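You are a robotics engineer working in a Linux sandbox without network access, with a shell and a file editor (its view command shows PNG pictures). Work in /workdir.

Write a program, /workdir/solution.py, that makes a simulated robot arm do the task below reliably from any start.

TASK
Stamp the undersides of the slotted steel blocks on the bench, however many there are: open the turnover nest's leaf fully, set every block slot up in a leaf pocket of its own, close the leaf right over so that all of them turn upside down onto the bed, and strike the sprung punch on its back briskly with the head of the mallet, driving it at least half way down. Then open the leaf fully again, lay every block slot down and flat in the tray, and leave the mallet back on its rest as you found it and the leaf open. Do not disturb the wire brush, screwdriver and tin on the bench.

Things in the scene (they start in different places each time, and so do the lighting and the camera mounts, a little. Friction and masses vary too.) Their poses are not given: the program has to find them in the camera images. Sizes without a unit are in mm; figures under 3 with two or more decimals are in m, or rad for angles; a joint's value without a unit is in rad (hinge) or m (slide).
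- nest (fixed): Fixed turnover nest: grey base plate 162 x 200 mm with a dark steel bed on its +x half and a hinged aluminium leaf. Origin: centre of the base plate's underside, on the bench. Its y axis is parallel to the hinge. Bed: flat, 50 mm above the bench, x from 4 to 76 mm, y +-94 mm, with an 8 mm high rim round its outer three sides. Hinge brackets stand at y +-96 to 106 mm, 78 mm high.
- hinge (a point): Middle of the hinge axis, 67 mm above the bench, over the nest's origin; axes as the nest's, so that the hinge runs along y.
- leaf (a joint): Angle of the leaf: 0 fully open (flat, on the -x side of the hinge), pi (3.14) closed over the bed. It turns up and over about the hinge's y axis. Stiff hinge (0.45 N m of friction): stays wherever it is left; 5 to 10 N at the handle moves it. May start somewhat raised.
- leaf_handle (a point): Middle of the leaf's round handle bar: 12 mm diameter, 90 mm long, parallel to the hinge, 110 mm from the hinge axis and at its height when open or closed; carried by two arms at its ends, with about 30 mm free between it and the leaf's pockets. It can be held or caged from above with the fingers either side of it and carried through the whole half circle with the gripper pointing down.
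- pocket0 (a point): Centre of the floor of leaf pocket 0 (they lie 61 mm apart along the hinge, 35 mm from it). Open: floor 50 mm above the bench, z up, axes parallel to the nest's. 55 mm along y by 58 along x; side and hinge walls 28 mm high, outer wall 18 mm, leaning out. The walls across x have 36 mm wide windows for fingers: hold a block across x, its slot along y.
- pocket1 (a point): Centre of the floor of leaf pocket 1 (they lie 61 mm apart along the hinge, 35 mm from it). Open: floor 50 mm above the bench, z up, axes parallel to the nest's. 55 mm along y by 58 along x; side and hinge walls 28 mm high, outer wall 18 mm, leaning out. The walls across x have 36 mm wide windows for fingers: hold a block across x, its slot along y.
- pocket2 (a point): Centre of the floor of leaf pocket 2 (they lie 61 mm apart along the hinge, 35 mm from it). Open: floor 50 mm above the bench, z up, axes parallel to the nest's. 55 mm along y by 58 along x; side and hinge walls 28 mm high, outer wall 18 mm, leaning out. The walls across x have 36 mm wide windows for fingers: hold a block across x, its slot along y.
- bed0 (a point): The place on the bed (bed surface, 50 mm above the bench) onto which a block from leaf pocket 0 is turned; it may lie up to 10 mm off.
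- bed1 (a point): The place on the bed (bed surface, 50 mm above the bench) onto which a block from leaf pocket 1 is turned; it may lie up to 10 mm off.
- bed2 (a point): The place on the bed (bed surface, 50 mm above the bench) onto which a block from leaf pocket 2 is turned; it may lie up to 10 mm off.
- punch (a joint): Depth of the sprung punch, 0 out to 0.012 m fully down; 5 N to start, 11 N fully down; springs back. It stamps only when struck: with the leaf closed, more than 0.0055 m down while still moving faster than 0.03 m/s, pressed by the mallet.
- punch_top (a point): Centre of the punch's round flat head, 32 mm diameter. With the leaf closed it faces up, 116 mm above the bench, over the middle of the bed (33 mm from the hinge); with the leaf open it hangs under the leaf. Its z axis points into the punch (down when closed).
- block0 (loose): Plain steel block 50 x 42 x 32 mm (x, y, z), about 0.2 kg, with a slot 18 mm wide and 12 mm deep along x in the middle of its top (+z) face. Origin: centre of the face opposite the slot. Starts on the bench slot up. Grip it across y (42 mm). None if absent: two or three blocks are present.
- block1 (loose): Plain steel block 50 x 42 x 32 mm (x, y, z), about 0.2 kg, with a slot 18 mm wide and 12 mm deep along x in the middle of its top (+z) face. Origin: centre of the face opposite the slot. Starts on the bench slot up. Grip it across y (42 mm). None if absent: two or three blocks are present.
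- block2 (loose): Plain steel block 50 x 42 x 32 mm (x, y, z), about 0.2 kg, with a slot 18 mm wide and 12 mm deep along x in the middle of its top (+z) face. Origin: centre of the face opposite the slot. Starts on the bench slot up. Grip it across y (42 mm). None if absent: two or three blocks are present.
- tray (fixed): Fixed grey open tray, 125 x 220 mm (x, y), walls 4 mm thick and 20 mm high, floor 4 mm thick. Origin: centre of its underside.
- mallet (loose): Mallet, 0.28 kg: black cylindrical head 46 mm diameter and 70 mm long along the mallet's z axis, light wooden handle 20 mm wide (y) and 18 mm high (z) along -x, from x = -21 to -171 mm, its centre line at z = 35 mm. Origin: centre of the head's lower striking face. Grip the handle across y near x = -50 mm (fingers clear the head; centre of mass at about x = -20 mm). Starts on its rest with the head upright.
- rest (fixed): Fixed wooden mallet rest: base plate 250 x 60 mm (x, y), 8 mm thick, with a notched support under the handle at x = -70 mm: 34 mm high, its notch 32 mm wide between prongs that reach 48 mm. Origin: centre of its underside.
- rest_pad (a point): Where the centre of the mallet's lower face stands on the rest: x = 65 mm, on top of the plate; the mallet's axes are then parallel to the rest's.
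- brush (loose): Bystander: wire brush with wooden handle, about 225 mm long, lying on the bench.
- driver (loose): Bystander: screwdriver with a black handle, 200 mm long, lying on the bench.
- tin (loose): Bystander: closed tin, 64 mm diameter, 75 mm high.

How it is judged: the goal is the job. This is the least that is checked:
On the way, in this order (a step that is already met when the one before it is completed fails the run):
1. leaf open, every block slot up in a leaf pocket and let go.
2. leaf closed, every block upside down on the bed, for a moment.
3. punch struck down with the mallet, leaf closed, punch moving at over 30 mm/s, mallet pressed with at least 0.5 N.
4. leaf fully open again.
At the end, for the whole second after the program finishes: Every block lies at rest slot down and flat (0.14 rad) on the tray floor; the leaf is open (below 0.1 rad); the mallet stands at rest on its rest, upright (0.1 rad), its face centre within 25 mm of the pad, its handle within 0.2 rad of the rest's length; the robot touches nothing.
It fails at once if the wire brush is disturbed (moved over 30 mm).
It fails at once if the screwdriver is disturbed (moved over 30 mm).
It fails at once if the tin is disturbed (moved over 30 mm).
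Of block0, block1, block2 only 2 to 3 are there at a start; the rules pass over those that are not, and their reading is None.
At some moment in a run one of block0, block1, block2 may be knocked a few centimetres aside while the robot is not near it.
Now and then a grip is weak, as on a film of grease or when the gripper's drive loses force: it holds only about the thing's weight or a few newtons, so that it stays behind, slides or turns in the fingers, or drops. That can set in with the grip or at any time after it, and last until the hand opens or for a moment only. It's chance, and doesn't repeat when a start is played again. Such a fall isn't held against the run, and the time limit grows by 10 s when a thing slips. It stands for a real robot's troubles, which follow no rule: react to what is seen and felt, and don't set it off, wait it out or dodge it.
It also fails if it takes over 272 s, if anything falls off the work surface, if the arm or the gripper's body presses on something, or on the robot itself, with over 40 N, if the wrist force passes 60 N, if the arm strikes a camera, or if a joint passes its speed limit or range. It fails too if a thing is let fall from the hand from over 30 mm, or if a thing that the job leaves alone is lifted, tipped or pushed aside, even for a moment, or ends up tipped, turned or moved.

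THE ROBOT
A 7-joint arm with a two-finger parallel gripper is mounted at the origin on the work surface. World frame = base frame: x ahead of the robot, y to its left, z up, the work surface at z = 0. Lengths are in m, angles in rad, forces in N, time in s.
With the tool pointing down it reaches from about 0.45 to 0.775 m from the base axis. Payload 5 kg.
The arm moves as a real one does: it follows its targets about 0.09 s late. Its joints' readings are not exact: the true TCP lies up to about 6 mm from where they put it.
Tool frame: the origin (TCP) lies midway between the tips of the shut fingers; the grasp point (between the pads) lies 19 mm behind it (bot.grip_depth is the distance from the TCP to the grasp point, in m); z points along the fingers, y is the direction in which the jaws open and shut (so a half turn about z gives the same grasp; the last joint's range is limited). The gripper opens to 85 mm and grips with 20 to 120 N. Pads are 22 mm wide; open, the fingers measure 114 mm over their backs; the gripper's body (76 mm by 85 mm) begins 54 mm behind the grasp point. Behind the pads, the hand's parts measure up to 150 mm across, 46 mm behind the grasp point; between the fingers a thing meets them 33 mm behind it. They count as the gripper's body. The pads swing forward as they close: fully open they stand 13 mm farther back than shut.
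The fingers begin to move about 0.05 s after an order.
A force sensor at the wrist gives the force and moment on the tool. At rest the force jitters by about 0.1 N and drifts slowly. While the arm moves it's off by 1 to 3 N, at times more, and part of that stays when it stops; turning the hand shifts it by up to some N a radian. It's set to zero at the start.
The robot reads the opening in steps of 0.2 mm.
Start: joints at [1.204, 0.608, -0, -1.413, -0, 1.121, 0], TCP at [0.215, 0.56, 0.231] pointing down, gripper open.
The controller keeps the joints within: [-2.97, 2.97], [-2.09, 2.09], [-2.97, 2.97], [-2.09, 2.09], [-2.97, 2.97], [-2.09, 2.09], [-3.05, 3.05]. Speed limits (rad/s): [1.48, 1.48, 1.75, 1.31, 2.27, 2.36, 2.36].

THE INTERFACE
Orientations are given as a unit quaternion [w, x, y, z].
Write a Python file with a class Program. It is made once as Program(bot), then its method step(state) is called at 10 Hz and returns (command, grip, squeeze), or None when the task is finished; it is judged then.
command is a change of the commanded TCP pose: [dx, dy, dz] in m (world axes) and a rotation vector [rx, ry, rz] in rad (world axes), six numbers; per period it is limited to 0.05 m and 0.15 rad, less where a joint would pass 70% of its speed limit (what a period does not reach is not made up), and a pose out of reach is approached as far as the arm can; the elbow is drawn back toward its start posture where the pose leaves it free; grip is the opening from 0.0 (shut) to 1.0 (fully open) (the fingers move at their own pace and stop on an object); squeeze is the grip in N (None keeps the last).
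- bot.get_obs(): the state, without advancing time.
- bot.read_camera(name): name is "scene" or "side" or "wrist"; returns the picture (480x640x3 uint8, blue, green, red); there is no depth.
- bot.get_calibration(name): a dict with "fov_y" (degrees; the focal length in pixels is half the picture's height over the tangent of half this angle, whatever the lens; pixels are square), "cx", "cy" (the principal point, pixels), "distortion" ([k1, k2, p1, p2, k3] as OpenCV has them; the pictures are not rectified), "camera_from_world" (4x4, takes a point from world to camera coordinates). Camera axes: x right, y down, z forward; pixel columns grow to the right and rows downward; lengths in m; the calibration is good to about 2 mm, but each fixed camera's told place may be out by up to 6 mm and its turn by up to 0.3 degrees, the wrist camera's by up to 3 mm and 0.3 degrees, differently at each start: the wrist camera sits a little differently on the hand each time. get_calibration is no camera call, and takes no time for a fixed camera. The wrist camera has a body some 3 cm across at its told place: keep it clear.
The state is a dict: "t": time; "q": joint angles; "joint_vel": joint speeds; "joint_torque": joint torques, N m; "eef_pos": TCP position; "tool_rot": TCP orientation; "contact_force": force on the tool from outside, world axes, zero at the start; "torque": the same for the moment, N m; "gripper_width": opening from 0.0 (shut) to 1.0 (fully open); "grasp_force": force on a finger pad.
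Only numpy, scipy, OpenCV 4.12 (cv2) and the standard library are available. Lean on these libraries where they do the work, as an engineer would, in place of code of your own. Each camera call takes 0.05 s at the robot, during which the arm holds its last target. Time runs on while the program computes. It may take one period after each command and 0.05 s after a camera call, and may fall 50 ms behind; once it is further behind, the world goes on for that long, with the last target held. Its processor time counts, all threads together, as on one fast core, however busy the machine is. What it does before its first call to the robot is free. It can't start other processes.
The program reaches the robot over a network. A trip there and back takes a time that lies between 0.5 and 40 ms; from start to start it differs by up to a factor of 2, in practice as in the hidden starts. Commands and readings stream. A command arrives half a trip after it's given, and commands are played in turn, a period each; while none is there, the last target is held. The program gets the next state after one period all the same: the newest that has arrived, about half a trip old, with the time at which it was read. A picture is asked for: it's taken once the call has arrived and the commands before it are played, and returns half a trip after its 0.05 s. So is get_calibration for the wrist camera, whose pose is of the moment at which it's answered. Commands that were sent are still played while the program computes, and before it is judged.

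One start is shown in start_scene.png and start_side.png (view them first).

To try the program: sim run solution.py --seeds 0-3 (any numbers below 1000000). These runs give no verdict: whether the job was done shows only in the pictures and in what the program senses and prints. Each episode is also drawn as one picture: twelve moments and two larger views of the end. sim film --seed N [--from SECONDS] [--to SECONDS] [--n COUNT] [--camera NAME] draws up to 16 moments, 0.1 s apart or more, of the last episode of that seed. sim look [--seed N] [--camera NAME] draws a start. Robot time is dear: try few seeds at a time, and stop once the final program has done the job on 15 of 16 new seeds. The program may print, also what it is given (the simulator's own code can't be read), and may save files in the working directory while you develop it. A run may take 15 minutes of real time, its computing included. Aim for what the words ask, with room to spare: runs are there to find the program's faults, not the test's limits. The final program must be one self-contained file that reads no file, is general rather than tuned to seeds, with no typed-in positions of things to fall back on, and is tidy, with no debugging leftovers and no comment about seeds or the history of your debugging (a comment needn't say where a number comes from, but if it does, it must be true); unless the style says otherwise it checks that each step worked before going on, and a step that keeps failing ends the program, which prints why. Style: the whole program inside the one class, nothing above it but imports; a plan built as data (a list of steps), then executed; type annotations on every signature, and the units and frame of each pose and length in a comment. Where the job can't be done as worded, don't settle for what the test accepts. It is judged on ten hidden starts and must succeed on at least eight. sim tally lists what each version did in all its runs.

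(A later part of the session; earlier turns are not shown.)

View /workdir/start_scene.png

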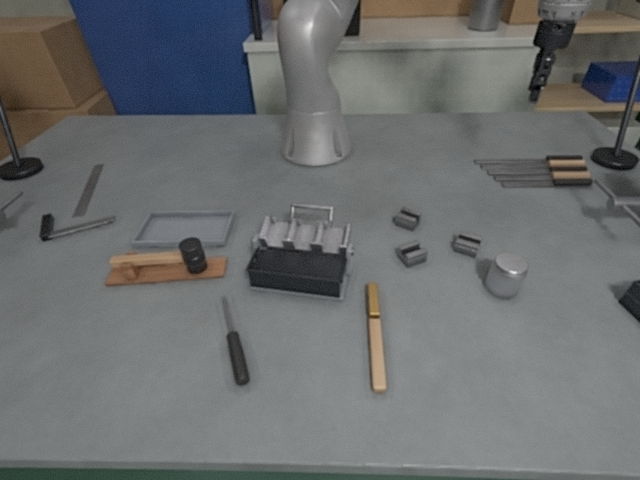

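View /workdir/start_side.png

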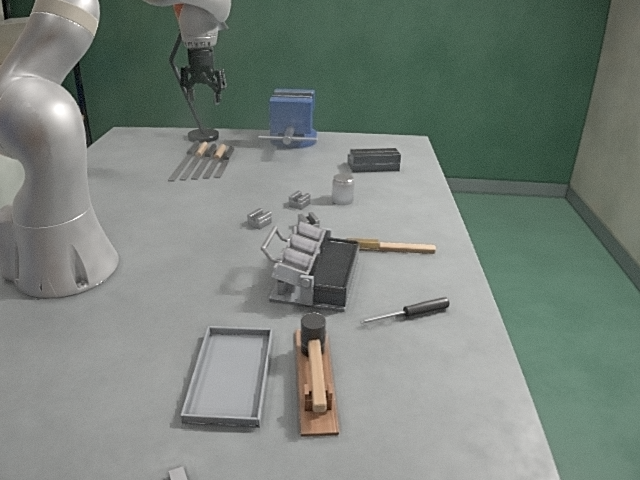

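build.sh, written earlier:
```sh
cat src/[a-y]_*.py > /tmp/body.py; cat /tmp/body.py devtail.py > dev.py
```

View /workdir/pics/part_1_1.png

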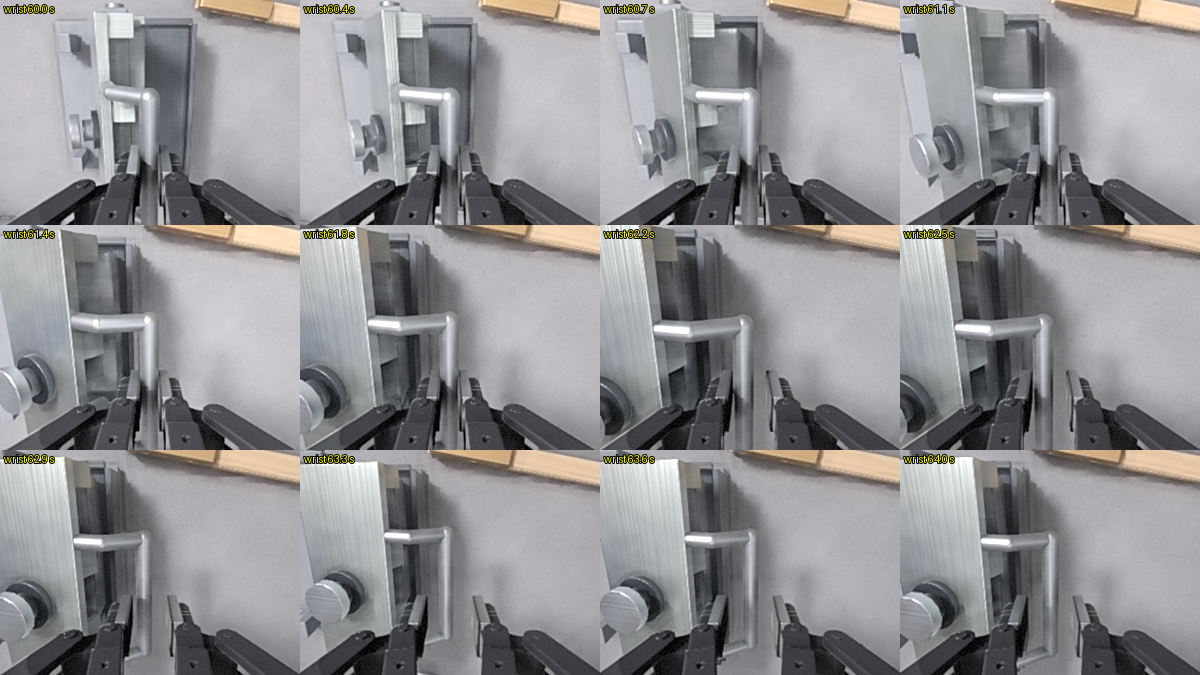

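```bash
cd /workdir; which gcc g++ cc; cat > flip2d.py <<'E'
import numpy as np
mus=np.array([.15,.25,.35,.45,.55,.7,.9]); ws=np.array([.25,.5,1,1.5,2,2.5,3])
MU,W=[a.ravel() for a in np.meshgrid(mus,ws)]; n=len(MU)
m=.2; I=m*(.042**2+.032**2)/12; k=3e4; c=60; dt=5e-5
# complex plane: x + i z ; leaf-local = open pose relative to hinge
H=.067j; th=np.full(n,1.45); cor=np.array([-.021-.0141j,.021-.0141j,.021+.0179j,-.021+.0179j])
p=H+(-.027+(-.017+.0141)*1j)*np.exp(-1j*th); a=-th.copy(); v=np.zeros(n,complex); w=np.zeros(n)
leafb=[(-.071,-.001,-.025,-.017),(-.006,-.0015,-.025,.011)]; fixb=[(.004,.09,0,.05),(.076,.09,0,.058)]
lp=np.array([-.006+.011j,-.0015+.011j]); done=np.zeros(n,bool); t=0
def pen(q,b):
    d=np.stack([q.real-b[0],b[1]-q.real,q.imag-b[2],b[3]-q.imag]); i=d.argmin(0); return np.maximum(d.min(0),0),np.array([-1,1,-1j,1j])[i]
def force(d,nn,rv):
    vn=(rv*nn.conj()).real; vt=(rv*nn.conj()).imag; fn=np.maximum(k*d-c*vn,0)*(d>0)
    return nn*(fn-1j*np.clip(vt*150,-MU[:,None]*fn,MU[:,None]*fn))
hist=[]
while t<4.2:
    om=np.where(th<2.8,np.where(th<1.9,np.maximum(W,.5),W),0); E=np.exp(-1j*th)[:,None]; A=np.exp(1j*a)[:,None]
    r=cor*A; q=p[:,None]+r; vq=v[:,None]+1j*w[:,None]*r; f=0
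    for b in leafb:
        d,nn=pen((q-H)/E,b); f=f+force(d,nn*E,vq+1j*om[:,None]*(q-H))
    for b in fixb:
        d,nn=pen(q,b); f=f+force(d,nn,vq)
    F=f.sum(1); T=(r.conj()*f).imag.sum(1)
    q=H+lp*E; r=q-p[:,None]; d,nn=pen(r/A,(-.021,.021,-.0141,.0179)); f=force(d,-nn*A,v[:,None]+1j*w[:,None]*r+1j*om[:,None]*(q-H))
    F+=f.sum(1); T+=(r.conj()*f).imag.sum(1)
    v+=dt*(F/m-9.81j); w+=dt*T/I; p+=dt*v; a+=dt*w; th+=dt*om; t+=dt
print('mu',mus)
for i,x in enumerate(ws): print(x,[f"{p[j].real*1e3:.0f}/{-np.degrees(a[j]):.0f}" for j in range(i*len(mus),(i+1)*len(mus))])
E
time python3 flip2d.py
```

```text
mu [0.15 0.25 0.35 0.45 0.55 0.7  0.9 ]
0.25 ['53/180', '55/180', '52/180', '48/180', '45/180', '39/180', '36/180']
0.5 ['53/180', '55/180', '52/180', '47/180', '45/180', '40/180', '36/180']
1.0 ['54/180', '55/180', '54/180', '48/180', '44/180', '40/180', '35/180']
1.5 ['53/180', '55/180', '54/180', '49/180', '44/180', '40/180', '36/180']
2.0 ['55/180', '55/180', '54/180', '49/180', '44/180', '40/180', '36/180']
2.5 ['53/180', '55/180', '54/180', '48/180', '44/180', '40/180', '36/180']
3.0 ['53/180', '55/180', '53/180', '48/180', '44/180', '40/180', '36/180']
which: no gcc in (/usr/local/sbin:/usr/local/bin:/usr/sbin:/usr/bin:/sbin:/bin)
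which: no g++ in (/usr/local/sbin:/usr/local/bin:/usr/sbin:/usr/bin:/sbin:/bin)
which: no cc in (/usr/local/sbin:/usr/local/bin:/usr/sbin:/usr/bin:/sbin:/bin)

real	0m17.187s
user	0m17.475s
sys	0m0.008s
```

```bash
cd /workdir; python3 - <<'E'
s=open('src/e_task.py').read()
a=s.index("    def swing_leaf"); b=s.index("    def check_leaf")
s=s[:a]+'''    def swing_leaf(self, goal: float) -> Motion:
        """Carries the leaf by its handle toward the stop at angle `goal` (0 or pi) until it
        comes up against something."""
        angle, heading = self.nest.angle, self.yaw_of(self.nest.pose) + np.pi / 2
        start = self.handle_point(angle)
        grasp = self.hand_down(start - (0, 0, self.bot.grip_depth), heading)
        self.opening = 0.03
        yield from self.travel(self.raised(grasp, 0.04))
        yield from self.move(grasp, speed=0.1)
        unloaded = self.state["contact_force"]
        yield from self.grip(0.012, 20)
        sense = 1 if goal > 1 else -1
        stride, give = 0.0, 0.0  # rad per period; m that the hand has yielded from the hinge
        while (left := (goal - angle) * sense) > -0.1:
            stride = min(stride + 0.012, np.interp(left, (0.03, 0.1, 0.4, 0.6),
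                                                   (0.007, 0.016, 0.016, 0.055)))
            angle += sense * stride
            axes = (self.nest.pose @ self.leaf_turn(angle))[:3, :3]
            radial, _, tangential = (self.state["contact_force"] - unloaded) @ axes * (-1, 0, -sense)
            if tangential > (13 if left < 0.6 else 22):
                break
            give = np.clip(0.97 * give + 0.00005 * (radial - np.clip(radial, -2, 2)), -0.006, 0.006)
            self.nest.angle = float(np.clip(angle, 0, np.pi))
            yield from self.send(self.frame(self.handle_point(angle) - start - give * axes[:, 0])
                                 @ grasp, 45)
        self.opening, self.held_width = 0.028, 0.0
        yield from self.send(self.frame(self.tool()[:3, 3] - self.target[:3, 3]) @ self.target, 55)
        yield from self.set_fingers(0.028)
        yield from self.move(self.raised(self.target, 0.05), speed=0.15)

'''+s[b:]
s=s.replace('''        if abs(self.nest.angle - goal) > 0.05:
''','''        if abs(self.nest.angle - goal) > 0.05:
            if goal > 1:
                yield from self.swing_leaf(0.0)
                yield from self.find_nest()
                yield from self.move(self.raised(self.target, -0.07)@self.frame((-.03,0,0)))
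                self.look()
''')
open('src/e_task.py','w').write(s)
E
sh build.sh; sim run dev.py --seeds 1,8 | cut -c1-170
```

```text
seed 1: ran (159.67 s, 3.67 s of it while the program computed)
  peaks (forces smoothed over 0.04 s; joint_speed as a share of its limit): {'wrist_N': 38.98, 'joint_speed': 0.55}
  printed:
    key 7561
    0.0 #0 pads | [213.7, 561.0, 233.7] y1.20 up[-0.0, -0.0, -1.0] a0.000 s0.87
    6.2 #4 base | [575.9, 39.0, 0.0] y0.18 up a0.000 s0.47 | [654.6, 51.9, 0.0] y-2.99 up a0.000 s0.30 | [437.7, -283.6, 0.0] y0.11 up a0.000 s0.25
    6.2 #4 tray | [451.1, -289.8, 0.0] y0.11 up a0.000 s0.54 | [443.8, -225.2, 0.0] y0.11 up a0.000 s0.24
    6.2 #4 mallet | [619.4, -238.6, 8.0] y1.51 up a0.000 s0.65 | [608.1, -432.0, 8.0] y-1.63 up a0.000 s0.52 | [587.6, -419.2, 8.0] y-1.63 up a0.000 s0.45
    6.2 #4 block | [510.3, 365.8, 16.0] y1.36 up a0.000 s0.71 | [549.7, 264.0, 16.0] y1.11 up a0.000 s0.63 | [435.3, 267.0, 16.0] y1.63 up a0.000 s0.58 | [539.6, 359.4, 1
    10.1 #5 nest | [576.5, 39.4, 1.9] y0.17 up a0.176 s0.56
    17.6 #6 nest | [576.5, 39.6, 1.5] y0.17 up a0.002 s0.59
    19.2 #7 block | [550.0, 264.6, 16.0] y1.12 up a0.000 s0.65 | [577.6, 252.2, 16.0] y1.12 up a0.000 s0.25 | [569.2, 260.1, 16.0] y1.18 up a0.000 s0.23 | [522.9, 277.4, 
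    24.8 #8 held | [552.3, -25.2, 105.5] y1.76 up[0.0, -0.02, 1.0] a0.000 s0.65 | [552.5, -26.5, 103.5] y1.74 up a0.000 s0.65
    24.8 #8 nest2 | [577.6, 39.9, 1.5] y0.17 up a0.000 s0.42
    27.5 #8 touch True -0.0020
    29.4 #9 block | [551.4, -25.1, 67.5] y1.75 up a0.000 s0.64 | [540.2, -29.3, 67.5] y1.75 up a0.000 s0.47 | [563.5, -25.2, 67.5] y1.75 up a0.000 s0.35
    31.3 #10 block | [436.7, 266.8, 16.0] y1.62 up a0.000 s0.67 | [425.0, 266.2, 16.0] y1.63 up a0.000 s0.45 | [466.6, 268.1, 16.0] y1.61 up a0.000 s0.31 | [448.4, 271.7,
    36.6 #11 held | [541.8, 34.6, 102.3] y1.76 up[-0.01, -0.03, 1.0] a0.000 s0.55 | [541.9, 33.5, 103.5] y1.74 up a0.000 s0.67
    36.6 #11 nest2 | [577.4, 39.8, 1.5] y0.17 up a0.000 s0.49
    38.7 #11 touch True 0.0018
    40.6 #12 block | [541.0, 34.3, 67.5] y1.75 up a0.000 s0.69 | [529.5, 30.9, 67.5] y1.76 up a0.000 s0.41 | [560.2, 35.7, 67.5] y1.70 up a0.000 s0.24
    42.5 #13 block | [484.2, 406.4, 16.0] y1.35 up a0.000 s0.57 | [495.7, 403.8, 16.0] y1.34 up a0.000 s0.38 | [472.8, 409.0, 16.0] y1.35 up a0.000 s0.44 | [513.4, 400.0,
    48.1 #14 held | [531.3, 94.4, 105.5] y1.75 up[-0.0, -0.02, 1.0] a0.000 s0.54 | [531.4, 93.6, 103.5] y1.74 up a0.000 s0.57
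    48.1 #14 nest2 | [577.1, 39.9, 1.5] y0.17 up a0.000 s0.28
    50.8 #14 touch True -0.0022
    52.7 #15 block | [530.3, 94.5, 67.5] y1.75 up a0.000 s0.70 | [519.1, 90.6, 67.5] y1.75 up a0.000 s0.40 | [549.4, 95.5, 67.5] y1.71 up a0.000 s0.27
    64.4 #16 nest | [575.6, 39.7, 4.6] y0.17 up a2.914 s0.63
    76.9 #17 nest | [576.5, 39.6, 1.6] y0.17 up a0.001 s0.60
    78 s: 'close the leaf', try 1: the leaf stands at 0.00 rad.
    90.8 #19 nest | [575.6, 39.8, 4.5] y0.17 up a2.914 s0.63
    103.4 #20 nest | [576.5, 39.6, 1.5] y0.17 up a0.003 s0.60
    104 s: 'close the leaf', try 2: the leaf stands at 0.00 rad.
    117.2 #22 nest | [575.6, 39.8, 4.6] y0.17 up a2.914 s0.62
    129.7 #23 nest | [576.5, 39.6, 1.4] y0.17 up a0.004 s0.60
    131 s: 'close the leaf', try 3: the leaf stands at 0.00 rad.
    143.6 #25 nest | [575.6, 39.7, 4.5] y0.17 up a2.914 s0.62
    156.2 #26 nest | [576.5, 39.6, 1.6] y0.17 up a0.002 s0.59
    157 s: 'close the leaf', try 4: the leaf stands at 0.00 rad.
    Stopped: 'close the leaf' failed 4 times.
seed 8: ran (34.06 s, 2.49 s of it while the program computed)
  peaks (forces smoothed over 0.04 s; joint_speed as a share of its limit): {'wrist_N': 25.94, 'joint_speed': 0.54}
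  printed:
    Traceback (most recent call last):
      File "/workdir/dev.py", line 837, in step
        try: r=super().step(st)
               ~~~~~~~~~~~~^^^^
      File "/workdir/dev.py", line 89, in step
        return next(self.job, None)
      File "/workdir/dev.py", line 548, in run_job
        and (yield from self.execute(self.make_plan())):
             ^^^^^^^^^^^^^^^^^^^^^^^^^^^^^^^^^^^^^^^^^
      File "/workdir/dev.py", line 556, in execute
        yield from step.action(*step.args)
      File "/workdir/dev.py", line 756, in load_block
        yield from self.carry_block(number, self.nest.pose @ self.frame(
      File "/workdir/dev.py", line 727, in carry_block
        yield from self.find_block(number)
      File "/workdir/dev.py", line 723, in find_block
        raise RuntimeError
    RuntimeError
    key 49496
    0.0 #0 pads | [214.7, 561.1, 233.9] y1.20 up[-0.0, -0.0, -1.0] a0.000 s0.83
    6.1 #4 base | [574.0, 19.2, 0.0] y0.07 up a0.000 s0.46 | [653.1, 19.0, 0.0] y-3.09 up a0.000 s0.34 | [558.6, -292.1, 0.0] y3.06 up a0.000 s0.25
    6.1 #4 tray | [617.3, -293.1, 0.0] y3.06 up a0.000 s0.49 | [619.3, -279.1, 0.0] y3.10 up a0.000 s0.34
    6.1 #4 mallet | [404.1, -447.4, 8.0] y2.06 up a0.000 s0.74 | [440.5, -241.1, 8.0] y1.49 up a0.000 s0.49 | [424.0, -436.2, 8.0] y-1.66 up a0.000 s0.44
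    6.1 #4 block | [496.7, 371.6, 16.0] y1.82 up a0.000 s0.65 | [445.1, 244.9, 16.0] y1.41 up a0.000 s0.58 | [508.4, 374.7, 16.0] y1.81 up a0.000 s0.39 | [457.2, 244.8, 1
    10.1 #5 nest | [574.9, 21.4, 1.7] y0.07 up a0.167 s0.41
    17.1 #6 nest | [574.8, 21.4, 1.4] y0.07 up a0.020 s0.41
    18.8 #7 block | [445.2, 244.7, 16.0] y1.41 up a0.000 s0.64 | [433.6, 246.6, 16.0] y1.40 up a0.000 s0.39 | [457.6, 247.0, 16.0] y1.40 up a0.000 s0.37 | [462.7, 238.6, 
    22 s: 'load block 0', try 1: the thing slipped out of the fingers.
    23.9 #8 block | [445.1, 244.6, 16.0] y1.40 up a0.000 s0.67 | [433.4, 246.6, 16.0] y1.40 up a0.000 s0.39 | [457.6, 246.8, 16.0] y1.40 up a0.000 s0.35 | [415.5, 249.6, 
    29.1 #9 held | [540.0, 20.2, 105.3] y1.64 up a0.000 s0.59 | [539.8, 19.0, 103.3] y1.64 up a0.000 s0.67
    29.1 #9 nest2 | [574.8, 21.1, 1.4] y0.07 up a0.000 s0.43
    30 s: 'load block 0', try 2: the block caught on a wall.
    32.6 #10 block | [386.3, 193.0, 16.0] y2.61 up a0.000 s0.04 | [412.1, 187.5, 16.0] y1.69 up a0.000 s0.04 | [409.1, 208.6, 16.0] y1.89 up a0.000 s0.02 | [403.6, 189.4,
    Traceback (most recent call last):
      File "/workdir/dev.py", line 837, in step
        try: r=super().step(st)
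               ~~~~~~~~~~~~^^^^
      File "/workdir/dev.py", line 89, in step
        return next(self.job, None)
      File "/workdir/dev.py", line 548, in run_job
        and (yield from self.execute(self.make_plan())):
             ^^^^^^^^^^^^^^^^^^^^^^^^^^^^^^^^^^^^^^^^^
      File "/workdir/dev.py", line 556, in execute
        yield from step.action(*step.args)
      File "/workdir/dev.py", line 756, in load_block
        yield from self.carry_block(number, self.nest.pose @ self.frame(
      File "/workdir/dev.py", line 727, in carry_block
        yield from self.find_block(number)
      File "/workdir/dev.py", line 723, in find_block
        raise RuntimeError
    RuntimeError
seed 1 drawn, picture: /workdir/pics/film_13_1.png
seed 8 drawn, picture: /workdir/pics/film_13_8.png
2 run
```

```bash
cd /workdir; python3 ov.py 7561 16,18; cp pics/t.png pics/t2.png; python3 ov.py 49496 6,9; python3 -c "
import cv2,numpy as np
cv2.imwrite('pics/t.png',np.vstack([cv2.imread('pics/t2.png'),cv2.imread('pics/t.png')]))"; python3 lg.py 49496 20.3 22.3;  python3 lg.py 49496 29 30.5; python3 lg.py 49496 12.5 15.5
```

View /workdir/pics/t.png

```text
20.37 [445.3 244.7  21.9] [445.2 244.7  11.2] F [ 0.7 -0.1  0.4] M [-0.5  0.7  0.7] w60.0 g0.0
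20.47 [445.2 244.6  15.7] [445.2 244.7   9. ] F [-0.3  0.5 -1. ] M [-1.3  0.2 -0.9] w60.0 g0.0
20.57 [445.2 244.6  11.4] [445.2 244.7   9. ] F [-0.1  0.3 -0.3] M [ 1.1 -0.9  1.5] w60.0 g0.0
20.67 [445.2 244.6   9.3] [445.2 244.7   9. ] F [-0.3  0.4 -0.4] M [-0.8 -2.5 -0.7] w60.0 g0.0
20.77 [445.2 244.6   9. ] [445.2 244.7   9. ] F [-0.2  0.4 -0.1] M [ 0.8  0.3 -1.4] w60.0 g0.0
20.87 [445.2 244.6   9. ] [445.2 244.7   9. ] F [ 0.4  0.5 -0.2] M [ 1.2  1.4 -1.1] w56.5 g0.0
20.97 [445.2 244.7   9. ] [445.2 244.7   9. ] F [-0.   0.6 -0. ] M [ 0.1 -0.1  1. ] w48.6 g0.0
21.07 [445.2 244.7   9. ] [445.2 244.7   9. ] F [-0.1  0.5  0.1] M [-0.6  0.2 -1.9] w44.5 g0.0
21.17 [445.2 244.7   9. ] [445.2 244.7   9. ] F [-1.8 -0.6 14. ] M [-13.6  17.4   3.6] w41.6 g12.6
21.27 [445.2 244.7   9.1] [445.2 244.7   9. ] F [-1.1 -0.4  3.9] M [-11.8  21.5   2.5] w41.4 g20.0
21.37 [445.2 244.7   9.1] [445.2 244.7   9. ] F [-2.  -0.6  6.3] M [-18.7  36.5   2.4] w41.2 g34.5
21.47 [445.2 244.7   9.1] [445.2 244.7   9. ] F [-1.7 -0.6  7.2] M [-19.7  33.3   2. ] w41.2 g34.6
21.57 [445.2 244.7   9.1] [445.2 244.7  11.9] F [-0.9 -0.1  3.1] M [-5.  11.4  1.5] w41.2 g36.3
21.67 [445.2 244.6   9.6] [445.2 244.7  17.8] F [ 0.   0.6 -0.9] M [-0.4 -3.7  1. ] w41.6 g7.2
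21.77 [445.2 244.6  12.7] [445.2 244.7  26.5] F [ 0.2  0.4 -1.4] M [-0.6 -2.9  0.2] w41.6 g6.0
21.87 [445.2 244.6  18.7] [445.2 244.7  35.2] F [-1.   0.1 -0.9] M [0.6 2.3 1.3] w41.6 g4.9
21.97 [445.2 244.6  27. ] [445.2 244.7  41.1] F [-0.6 -0.2 -1. ] M [ 5.7 19.6  0.6] w41.6 g4.0
22.07 [445.2 244.7  35.2] [445.2 244.7  44. ] F [ 0.8 -0.  -0.1] M [-1.6  1.1 -1.4] w37.3 g0.0
22.17 [445.3 244.7  40.9] [445.2 244.7  44. ] F [ 0.1 -0.3  0.6] M [-1.5  0.   0.2] w21.4 g0.0
22.27 [445.3 244.7  43.6] [445.2 244.7  44. ] F [-0.2  0.4  0.4] M [ 0.7 -0.2  0.3] w14.3 g0.0
29.04 [539.6  19.2  97. ] [539.9  19.   96.4] F [ 0.9 -0.6 -3.3] M [-4.4 -1.2  0.7] w41.2 g35.7
29.14 [539.8  19.   96.3] [539.9  19.   95.8] F [ 0.5 -0.  -2.3] M [-1.   1.5 -0.2] w41.2 g35.7
29.32 [539.9  19.   96.2] [539.9  19.   94.5] F [ 0.4  0.1 -2. ] M [-0.2  0.6  0.2] w41.2 g35.6
29.43 [539.9  19.   95.5] [539.9  19.   92.7] F [ 0.2 -0.1 -2. ] M [ 0.6  0.4 -1. ] w41.2 g35.6
29.52 [539.9  19.   94.3] [539.9  19.   90.8] F [ 0.3 -0.  -2.1] M [-0.6 -1.6 -1.3] w41.2 g35.7
29.62 [539.9  19.   92.5] [539.9  19.   89. ] F [ 0.6 -0.4 -2.2] M [-2.7 -1.7 -1.2] w41.2 g35.6
29.73 [539.8  19.   90.6] [539.9  19.   87.1] F [ 0.   0.1 -2.2] M [-0.6 -1.9  2.9] w41.2 g35.6
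29.82 [539.8  19.   88.8] [539.9  19.   85.2] F [ 0.5 -0.5 -2.5] M [-1.9 -1.   2.1] w41.2 g35.7
29.93 [539.9  18.9  86.9] [539.9  18.9  86.9] F [-2.5 -4.3 14. ] M [-54.1  57.9   5.4] w41.2 g37.6
30.02 [539.9  18.6  86.2] [539.9  18.9  86.9] F [-4.5 -5.3 17.5] M [-66.8 104.1  12.5] w41.2 g38.4
30.12 [539.9  18.9  86.8] [539.9  18.9  86.9] F [0.1 0.2 0.6] M [ 0.4 -0.1 -0.5] w44.7 g0.0
30.23 [539.9  18.9  86.9] [539.9  18.9  86.9] F [0.4 0.1 0.4] M [-2.3 -1.   2. ] w53.3 g0.0
30.32 [539.9  18.9  86.9] [539.9  18.9  89.7] F [0.3 0.  0.2] M [ 0.6 -0.2  1. ] w53.3 g0.0
30.43 [539.8  18.9  87.5] [539.9  18.9  95.3] F [ 0.2  0.  -0.4] M [1.3 0.6 1.5] w53.3 g0.0
12.51 [466.7  14.2  68.3] [466.7  14.2  68.3] F [0.5 0.1 0.3] M [-2.8  0.2  0.6] w26.5 g0.0
12.61 [466.7  14.2  68.3] [466.7  14.2  68.3] F [ 0.3 -0.1  0.2] M [-0.9 -1.9  0.2] w18.6 g0.0
12.71 [466.7  14.2  68.3] [466.7  14.2  68.3] F [0.4 0.2 0.1] M [-2.3  0.4  0.5] w14.5 g0.0
12.81 [466.3  14.2  68.2] [466.7  14.2  68.3] F [-13.7  -1.4   2.8] M [-25.2 261.5   2.9] w11.6 g6.8
12.91 [466.1  14.2  68.1] [466.7  14.2  68.3] F [-6.1 -0.6  2.7] M [-13.5 129.4   5.9] w11.2 g14.2
13.01 [466.1  14.2  68.1] [466.7  14.2  68.3] F [-6.1 -0.8  2.6] M [-10.  129.1   6. ] w11.0 g19.8
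13.11 [466.1  14.2  68.1] [466.7  14.2  68.3] F [-6.1 -0.7  2.6] M [-13.1 130.6   7.4] w11.0 g19.9
13.21 [466.1  14.2  68.1] [466.2  14.2  67. ] F [-6.5 -0.6  2.5] M [-14.5 130.7   7.2] w11.0 g19.9
13.31 [466.   14.2  67.9] [465.8  14.2  65.3] F [-5.4 -0.1  3.2] M [ -7.1 115.8   6.6] w11.0 g19.9
13.41 [465.8  14.2  66.8] [465.4  14.1  63.5] F [-3.6 -0.4  3.1] M [-4.1 69.1  7.5] w11.0 g19.9
13.51 [465.6  14.2  65.2] [465.3  14.1  61.8] F [-1.3 -0.3  2.9] M [-1.1 29.4  4.6] w11.0 g20.0
13.61 [465.4  14.1  63.5] [465.1  14.1  60. ] F [-0.6  0.1  3.1] M [-1.7 12.8  7. ] w11.0 g19.9
13.71 [465.3  14.1  61.7] [465.   14.1  58.4] F [-0.7  0.2  3.1] M [0.1 2.1 6.4] w11.0 g20.0
13.81 [465.2  14.1  60. ] [464.9  14.1  57. ] F [0.2 0.6 3.5] M [-3.7 -3.7  8.9] w11.0 g20.1
13.91 [465.1  14.1  58.4] [464.8  14.1  55.7] F [0.3 0.4 3.4] M [-4.4 -8.8  6.3] w11.0 g20.1
14.01 [465.   14.1  57. ] [464.8  14.1  54.6] F [0.2 0.3 2.9] M [ -1.7 -11.6   7.6] w11.0 g20.1
14.11 [464.9  14.1  55.8] [464.8  14.1  53.7] F [0.1 0.6 2.8] M [  0.7 -13.9   5.4] w11.0 g20.1
14.21 [464.9  14.1  54.7] [464.8  14.1  52.9] F [0.2 0.1 3.2] M [ -2.9 -15.8   7. ] w11.0 g20.2
14.31 [464.9  14.1  53.7] [464.8  14.1  52.1] F [ 0.5 -0.2  2.8] M [ -4.5 -13.6   4.8] w11.0 g20.2
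14.41 [464.9  14.1  52.9] [464.8  14.1  51.3] F [ 0.7 -0.   2.9] M [ -3.8 -18.4   6.6] w11.0 g20.2
14.51 [464.9  14.1  52.1] [464.8  14.1  50.6] F [0.8 0.1 2.6] M [ -3.  -16.9   4.5] w11.0 g20.2
14.61 [464.9  14.1  51.4] [464.9  14.1  51.4] F [-2.6  0.3 20.1] M [-4.8 57.8  4.7] w11.0 g21.8
14.71 [464.9  14.1  51.1] [464.9  14.1  51.4] F [ 0.2  0.1 -0. ] M [0.3 0.2 2.2] w14.7 g0.0
14.81 [464.9  14.1  51.4] [464.9  14.1  51.4] F [ 0.7  0.4 -0.2] M [ 1.3 -1.2  0.4] w27.5 g0.0
14.91 [464.9  14.1  51.4] [464.9  14.1  51.4] F [ 0.1  0.3 -0.5] M [ 2.3 -0.8 -0.9] w28.0 g0.0
15.01 [464.9  14.1  51.4] [464.9  14.1  55.6] F [ 0.5  0.2 -0.2] M [-0.2 -0.9  0.4] w28.0 g0.0
15.11 [464.8  14.1  52.3] [464.9  14.1  63.9] F [ 0.5  0.4 -1.2] M [-1.2  1.1 -0.8] w28.0 g0.0
15.21 [464.8  14.1  56.7] [464.9  14.1  76.4] F [ 0.5  0.5 -1.6] M [-0.3 -0.9  0.8] w28.0 g0.0
15.31 [464.8  14.1  65.3] [464.9  14.1  88.9] F [ 0.   0.6 -1.8] M [ 1.2 -1.2  0.3] w28.0 g0.0
15.41 [464.9  14.1  77.3] [464.9  14.1  97.3] F [ 0.9  0.9 -0.6] M [-1.5 -0.7  1. ] w28.0 g0.0
```

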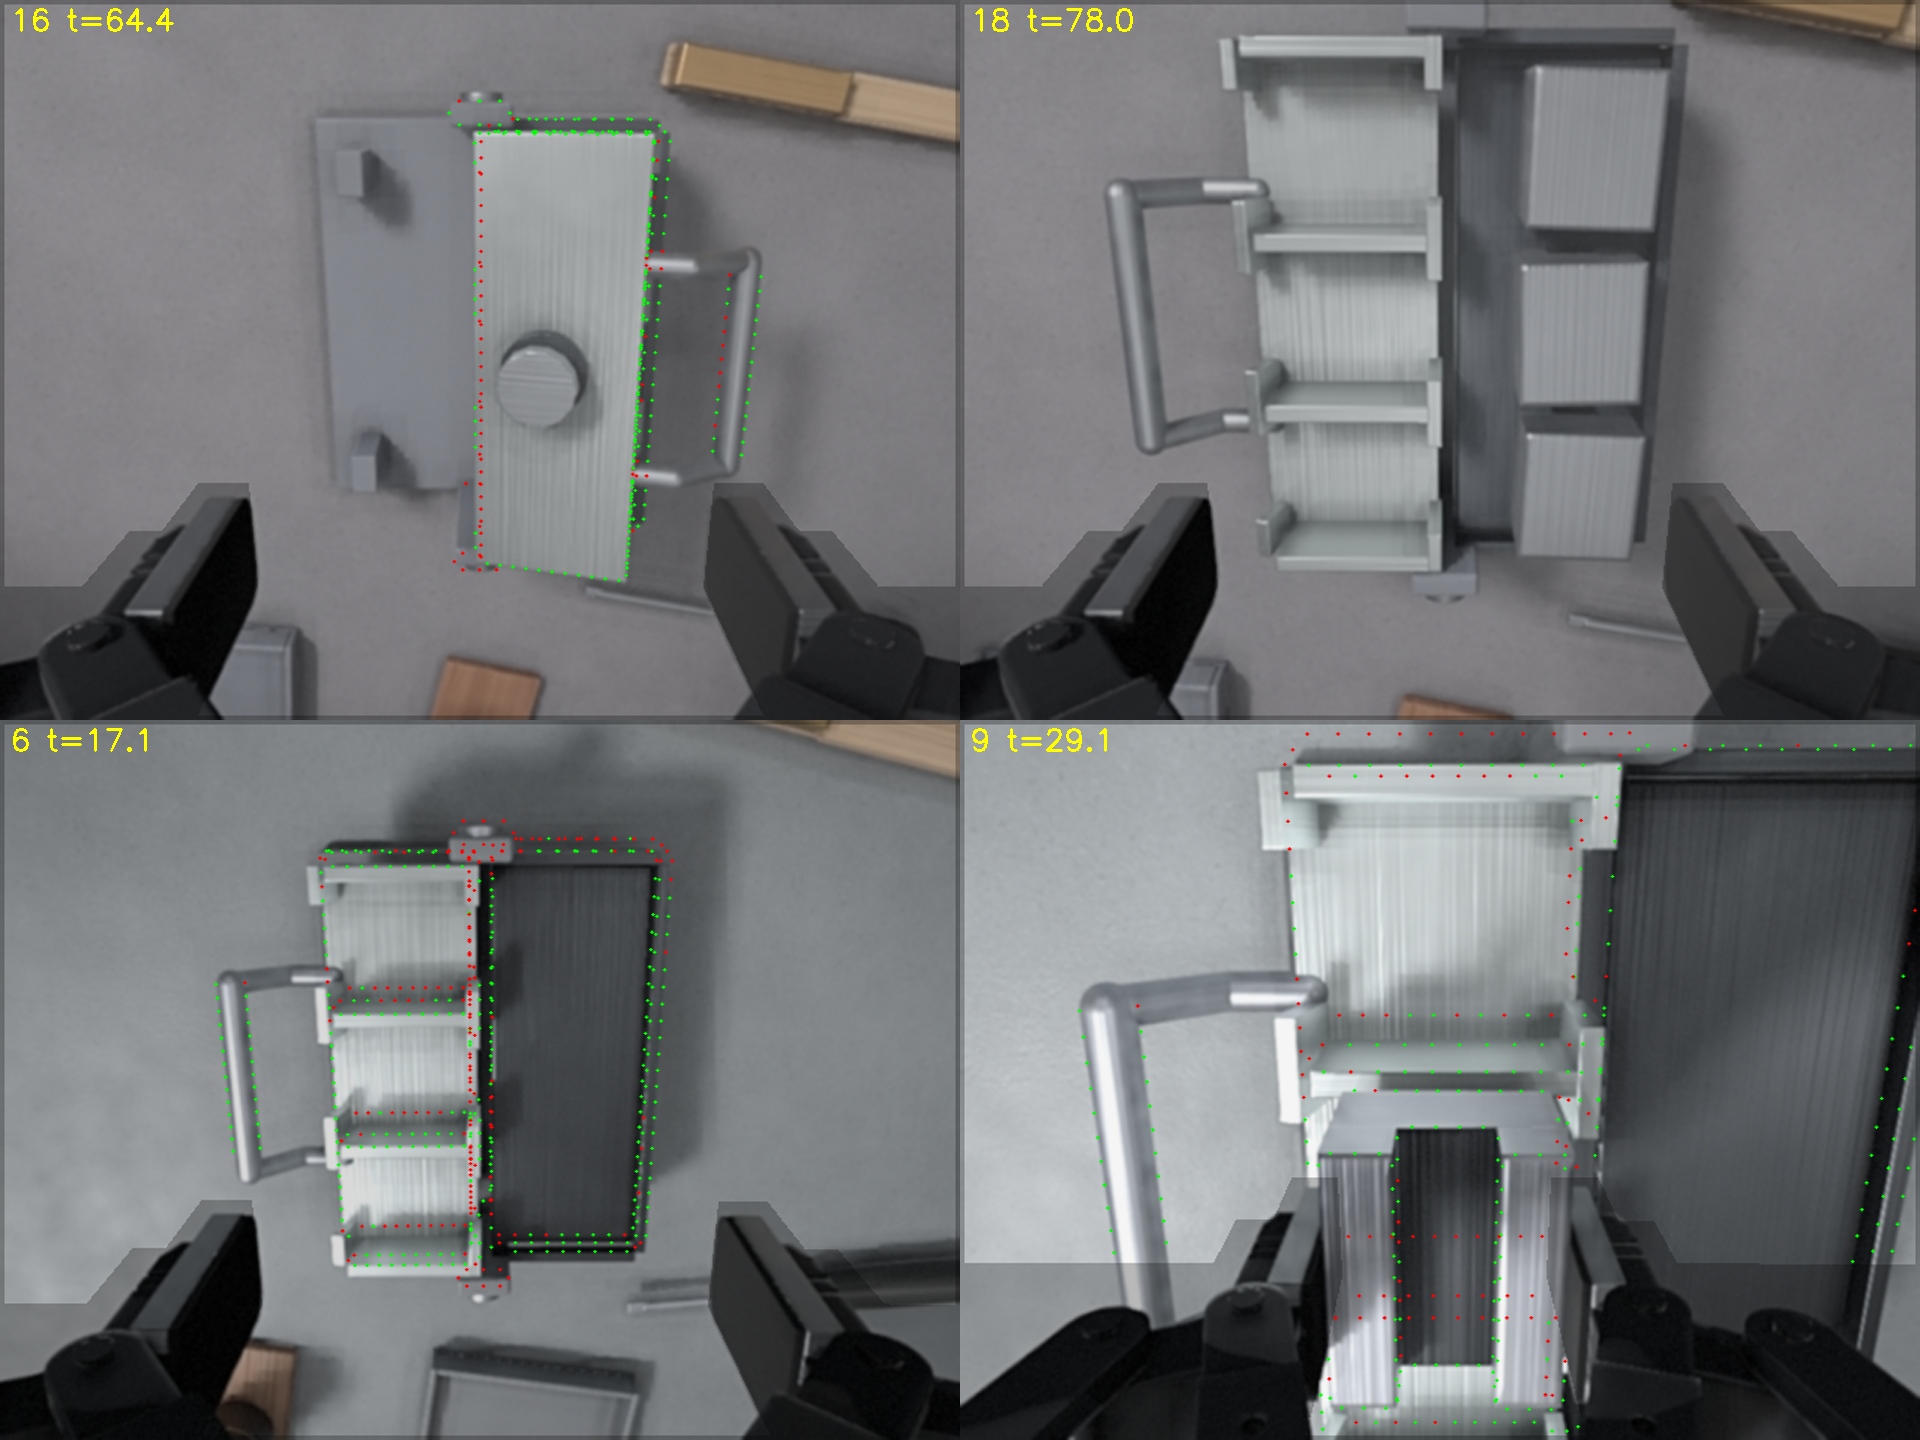

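```bash
cd /workdir; cat > t3.py <<'E'
from off import *
P=mk(); sides=(-1,1)
def nest(d):
    base=P.make_shape(8,[(d['bx0'],76,-94,94,d['pz'],50),(76,d['rx'],-94,94,d['pz'],58),*[(d['bx0'],76,94*s,d['ry']*s,d['pz'],58) for s in sides],
      *[(-d['kx'],d['kx'],d['ky']*s,106*s,d['pz'],78) for s in sides],(-d['px'],d['px'],-100,100,0,d['pz'])])
    leaf=P.make_shape(6,[(d['fx0'],d['fx1'],-d['oy'],d['oy'],d['fz'],50),
      *[(d['wx'],-6,y0*s,y1*s,50,78) for y0,y1 in ((27.5,33.5),(88.5,d['oy'])) for s in sides],
      *[(-6,d['hx'],y0*s,y1*s,50,78) for y0,y1 in ((18,43),(79,d['oy'])) for s in sides],
      *[(d['ox0'],d['ox1'],y0*s,y1*s,d['oz']-1,d['oz']) for y0,y1 in ((18,43),(79,d['oy'])) for s in sides]],
      rods=[((-110,-42,67),(-110,42,67),6)],discs=[(-33,0,18,16)],hinged=True)
    return (base,leaf)
d=dict(bx0=4,pz=6,rx=81,ry=99,kx=12,ky=97,px=81,fx0=-71,fx1=-4,oy=94,fz=44,wx=-64,hx=-2,ox0=-74,ox1=-70,oz=68)
V=[]
for key,ids,y in (('7561',(5,6,16,18),0),('49496',(5,6),-.006)):
    shots,log,notes=pickle.load(open(f'data/r_{key}.pkl','rb'))
    for i in ids:
        P.mount_error=shots[i][4]; v=view(P,shots[i]); t=[t[0] for k,n,t in notes if k<=i and n=='nest'][-1]
        V.append([v,P.Thing(None,P.frame((0,y,0))@t[0],t[1])])
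for it in range(3):
    m=nest(d)
    for x in V: x[1]=P.fit(replace(x[1],shapes=m),[x[0]],(.004,.004,.003,.004,.004,.02,.05),(4,3,2,2)); print(x[1].pose[:3,3],round(x[1].angle,3),round(x[1].score,2))
    for k in d:
        vals=d[k]+np.arange(-3,3.1,.5); sc=[]
        for val in vals:
            m=nest({**d,k:val}); sc.append(np.mean([P.score(replace(t,shapes=m),[v]) for v,t in V]))
        if it==2: print(k,d[k],np.round((np.array(sc)-max(sc))*1e3).astype(int))
        d[k]=float(vals[np.argmax(sc)])
    print(d)
m=nest(d); ims=[draw(P,v,[replace(t,shapes=m)],2.2)[30:880,300:1200] for v,t in V]
cv2.imwrite('pics/t.png',np.vstack([np.hstack([ims[1],ims[2]]),np.hstack([ims[3],ims[5]])]))
E
OMP_NUM_THREADS=1 python3 t3.py
```

View /workdir/pics/t.png

```text
[0.5767 0.0388 0.0009] 0.189 0.54
[0.5777 0.0391 0.001 ] 0.007 0.56
[0.5763 0.039  0.0046] 2.931 0.68
[0.5767 0.0399 0.0023] -0.013 0.56
[ 0.5765  0.0148 -0.0001] 0.207 0.56
[0.5755 0.0152 0.0014] 0.015 0.53
{'bx0': 4.0, 'pz': 5.0, 'rx': 80.5, 'ry': 99.0, 'kx': 13.0, 'ky': 96.0, 'px': 81.0, 'fx0': -71.0, 'fx1': -3.5, 'oy': 94.0, 'fz': 44.5, 'wx': -65.0, 'hx': -2.0, 'ox0': -73.5, 'ox1': -69.0, 'oz': 67.0}
[0.5766 0.0388 0.0013] 0.184 0.61
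[0.5776 0.0392 0.0011] 0.016 0.62
[0.5764 0.039  0.0047] 2.925 0.69
[0.5767 0.04   0.0025] -0.013 0.62
[0.5765 0.0149 0.0004] 0.201 0.6
[0.5755 0.0154 0.0021] 0.014 0.59
{'bx0': 4.0, 'pz': 5.0, 'rx': 80.5, 'ry': 99.0, 'kx': 11.0, 'ky': 96.0, 'px': 81.0, 'fx0': -71.0, 'fx1': -3.5, 'oy': 94.0, 'fz': 44.5, 'wx': -64.5, 'hx': -2.0, 'ox0': -73.5, 'ox1': -69.0, 'oz': 66.5}
[0.5765 0.0388 0.0014] 0.182 0.62
[0.5776 0.0392 0.0012] 0.016 0.63
[0.5764 0.039  0.0045] 2.922 0.69
[0.5766 0.04   0.0026] -0.013 0.62
[0.5766 0.0149 0.0005] 0.201 0.6
[0.5756 0.0155 0.0024] 0.012 0.59
bx0 4.0 [-21 -22 -18  -9  -4  -2   0  -4  -4  -1  -6 -11 -18]
pz 5.0 [-2 -1  0  0 -1  0  0  0 -1 -1 -2 -4 -5]
rx 80.5 [-16 -21 -22 -18 -13  -6   0  -5 -15 -22 -24 -25 -25]
ry 99.0 [-25 -25 -24 -21 -15  -5   0  -2  -5  -9 -11  -9  -7]
kx 11.0 [-6 -5 -4 -3 -2 -2  0  0 -1  0  0 -1 -5]
ky 96.0 [ -7  -6  -4  -2  -2  -2   0  -2  -5  -8 -10 -10 -12]
px 81.0 [ -7  -7  -7  -6  -4  -1   0  -3 -11 -16 -14 -13 -15]
fx0 -71.0 [-34 -29 -31 -39 -28  -8   0 -17 -38 -46 -42 -45 -57]
fx1 -3.5 [-45 -37 -37 -34 -30 -15   0  -1 -16 -24 -25 -35 -44]
oy 94.0 [-50 -49 -45 -38 -27 -10   0 -14 -36 -43 -45 -51 -56]
fz 44.5 [-10  -9  -7  -4  -2  -1   0  -1  -2  -4  -6  -8 -10]
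wx -64.5 [-9 -7 -3 -2 -2 -1  0 -1 -3 -4 -4 -4 -5]
hx -2.0 [-37 -34 -34 -25 -21 -10   0  -6 -20 -28 -27 -28 -29]
ox0 -73.5 [-24 -25 -27 -24 -15  -4   0 -10 -25 -28 -26 -22 -31]
ox1 -69.0 [-45 -41 -35 -33 -24 -11   0  -4 -16 -17 -20 -18 -20]
oz 66.5 [-21 -16 -12  -7  -3  -1   0   0  -2  -5  -8 -11 -14]
{'bx0': 4.0, 'pz': 5.0, 'rx': 80.5, 'ry': 99.0, 'kx': 11.0, 'ky': 96.0, 'px': 81.0, 'fx0': -71.0, 'fx1': -3.5, 'oy': 94.0, 'fz': 44.5, 'wx': -64.5, 'hx': -2.0, 'ox0': -73.5, 'ox1': -69.0, 'oz': 66.5}
```

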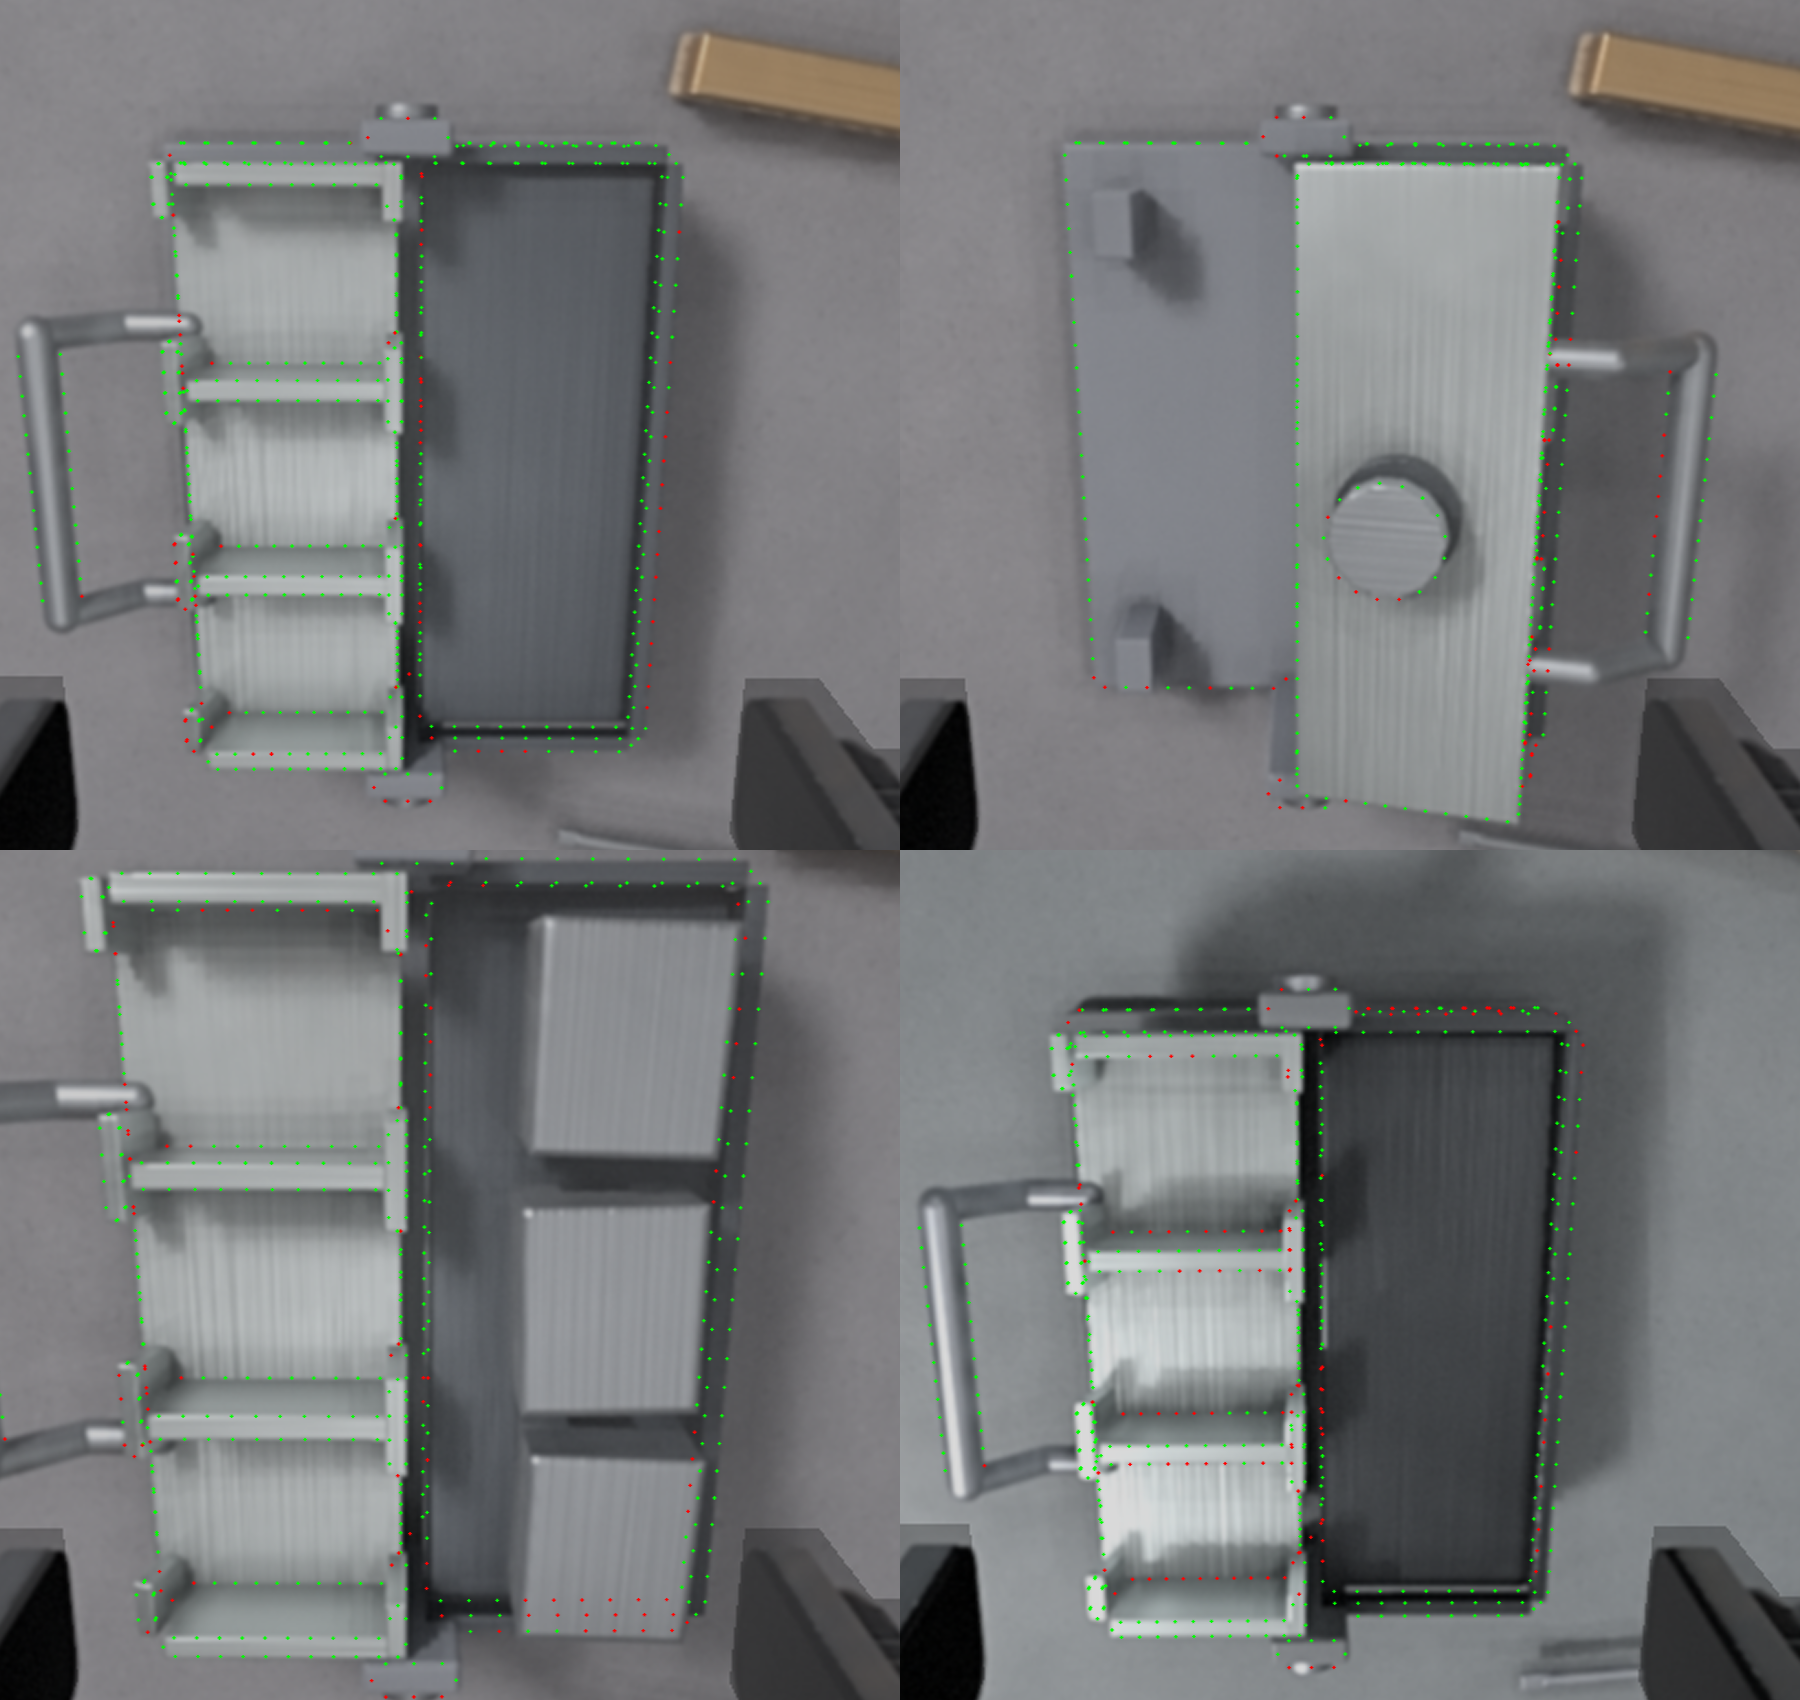

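```bash
cd /workdir; sed -e 's/mus=np.array(\[.*\]); ws=np.array(\[.*\])/mus=np.array([.2,.3,.35,.4,.5,.6,.8]); ws=np.array([.05,.12,.25,.5,2,4,5])/' -e 's/np.where(th<1.9,np.maximum(W,.5),W)/np.where(th<1.5+np.arctan(MU),np.maximum(W,.5),W)/' -e 's/t<4.2/t<6/' -e 's/np.where(th<2.8,/np.where(th<2.9,/' flip2d.py > flip2.py; time python3 flip2.py
```

```text
mu [0.2  0.3  0.35 0.4  0.5  0.6  0.8 ]
0.05 ['55/180', '55/180', '54/180', '51/180', '47/180', '43/180', '37/180']
0.12 ['55/180', '55/180', '52/180', '51/180', '47/180', '43/180', '37/180']
0.25 ['54/180', '55/180', '52/180', '50/180', '47/180', '43/180', '37/180']
0.5 ['54/180', '55/180', '52/180', '50/180', '46/180', '44/180', '37/180']
2.0 ['54/180', '55/180', '54/180', '51/180', '47/180', '42/180', '37/180']
4.0 ['55/180', '55/180', '52/180', '49/180', '45/180', '42/180', '37/180']
5.0 ['54/180', '54/180', '51/180', '49/180', '45/180', '42/180', '37/180']

real	0m24.659s
user	0m24.933s
sys	0m0.020s
```

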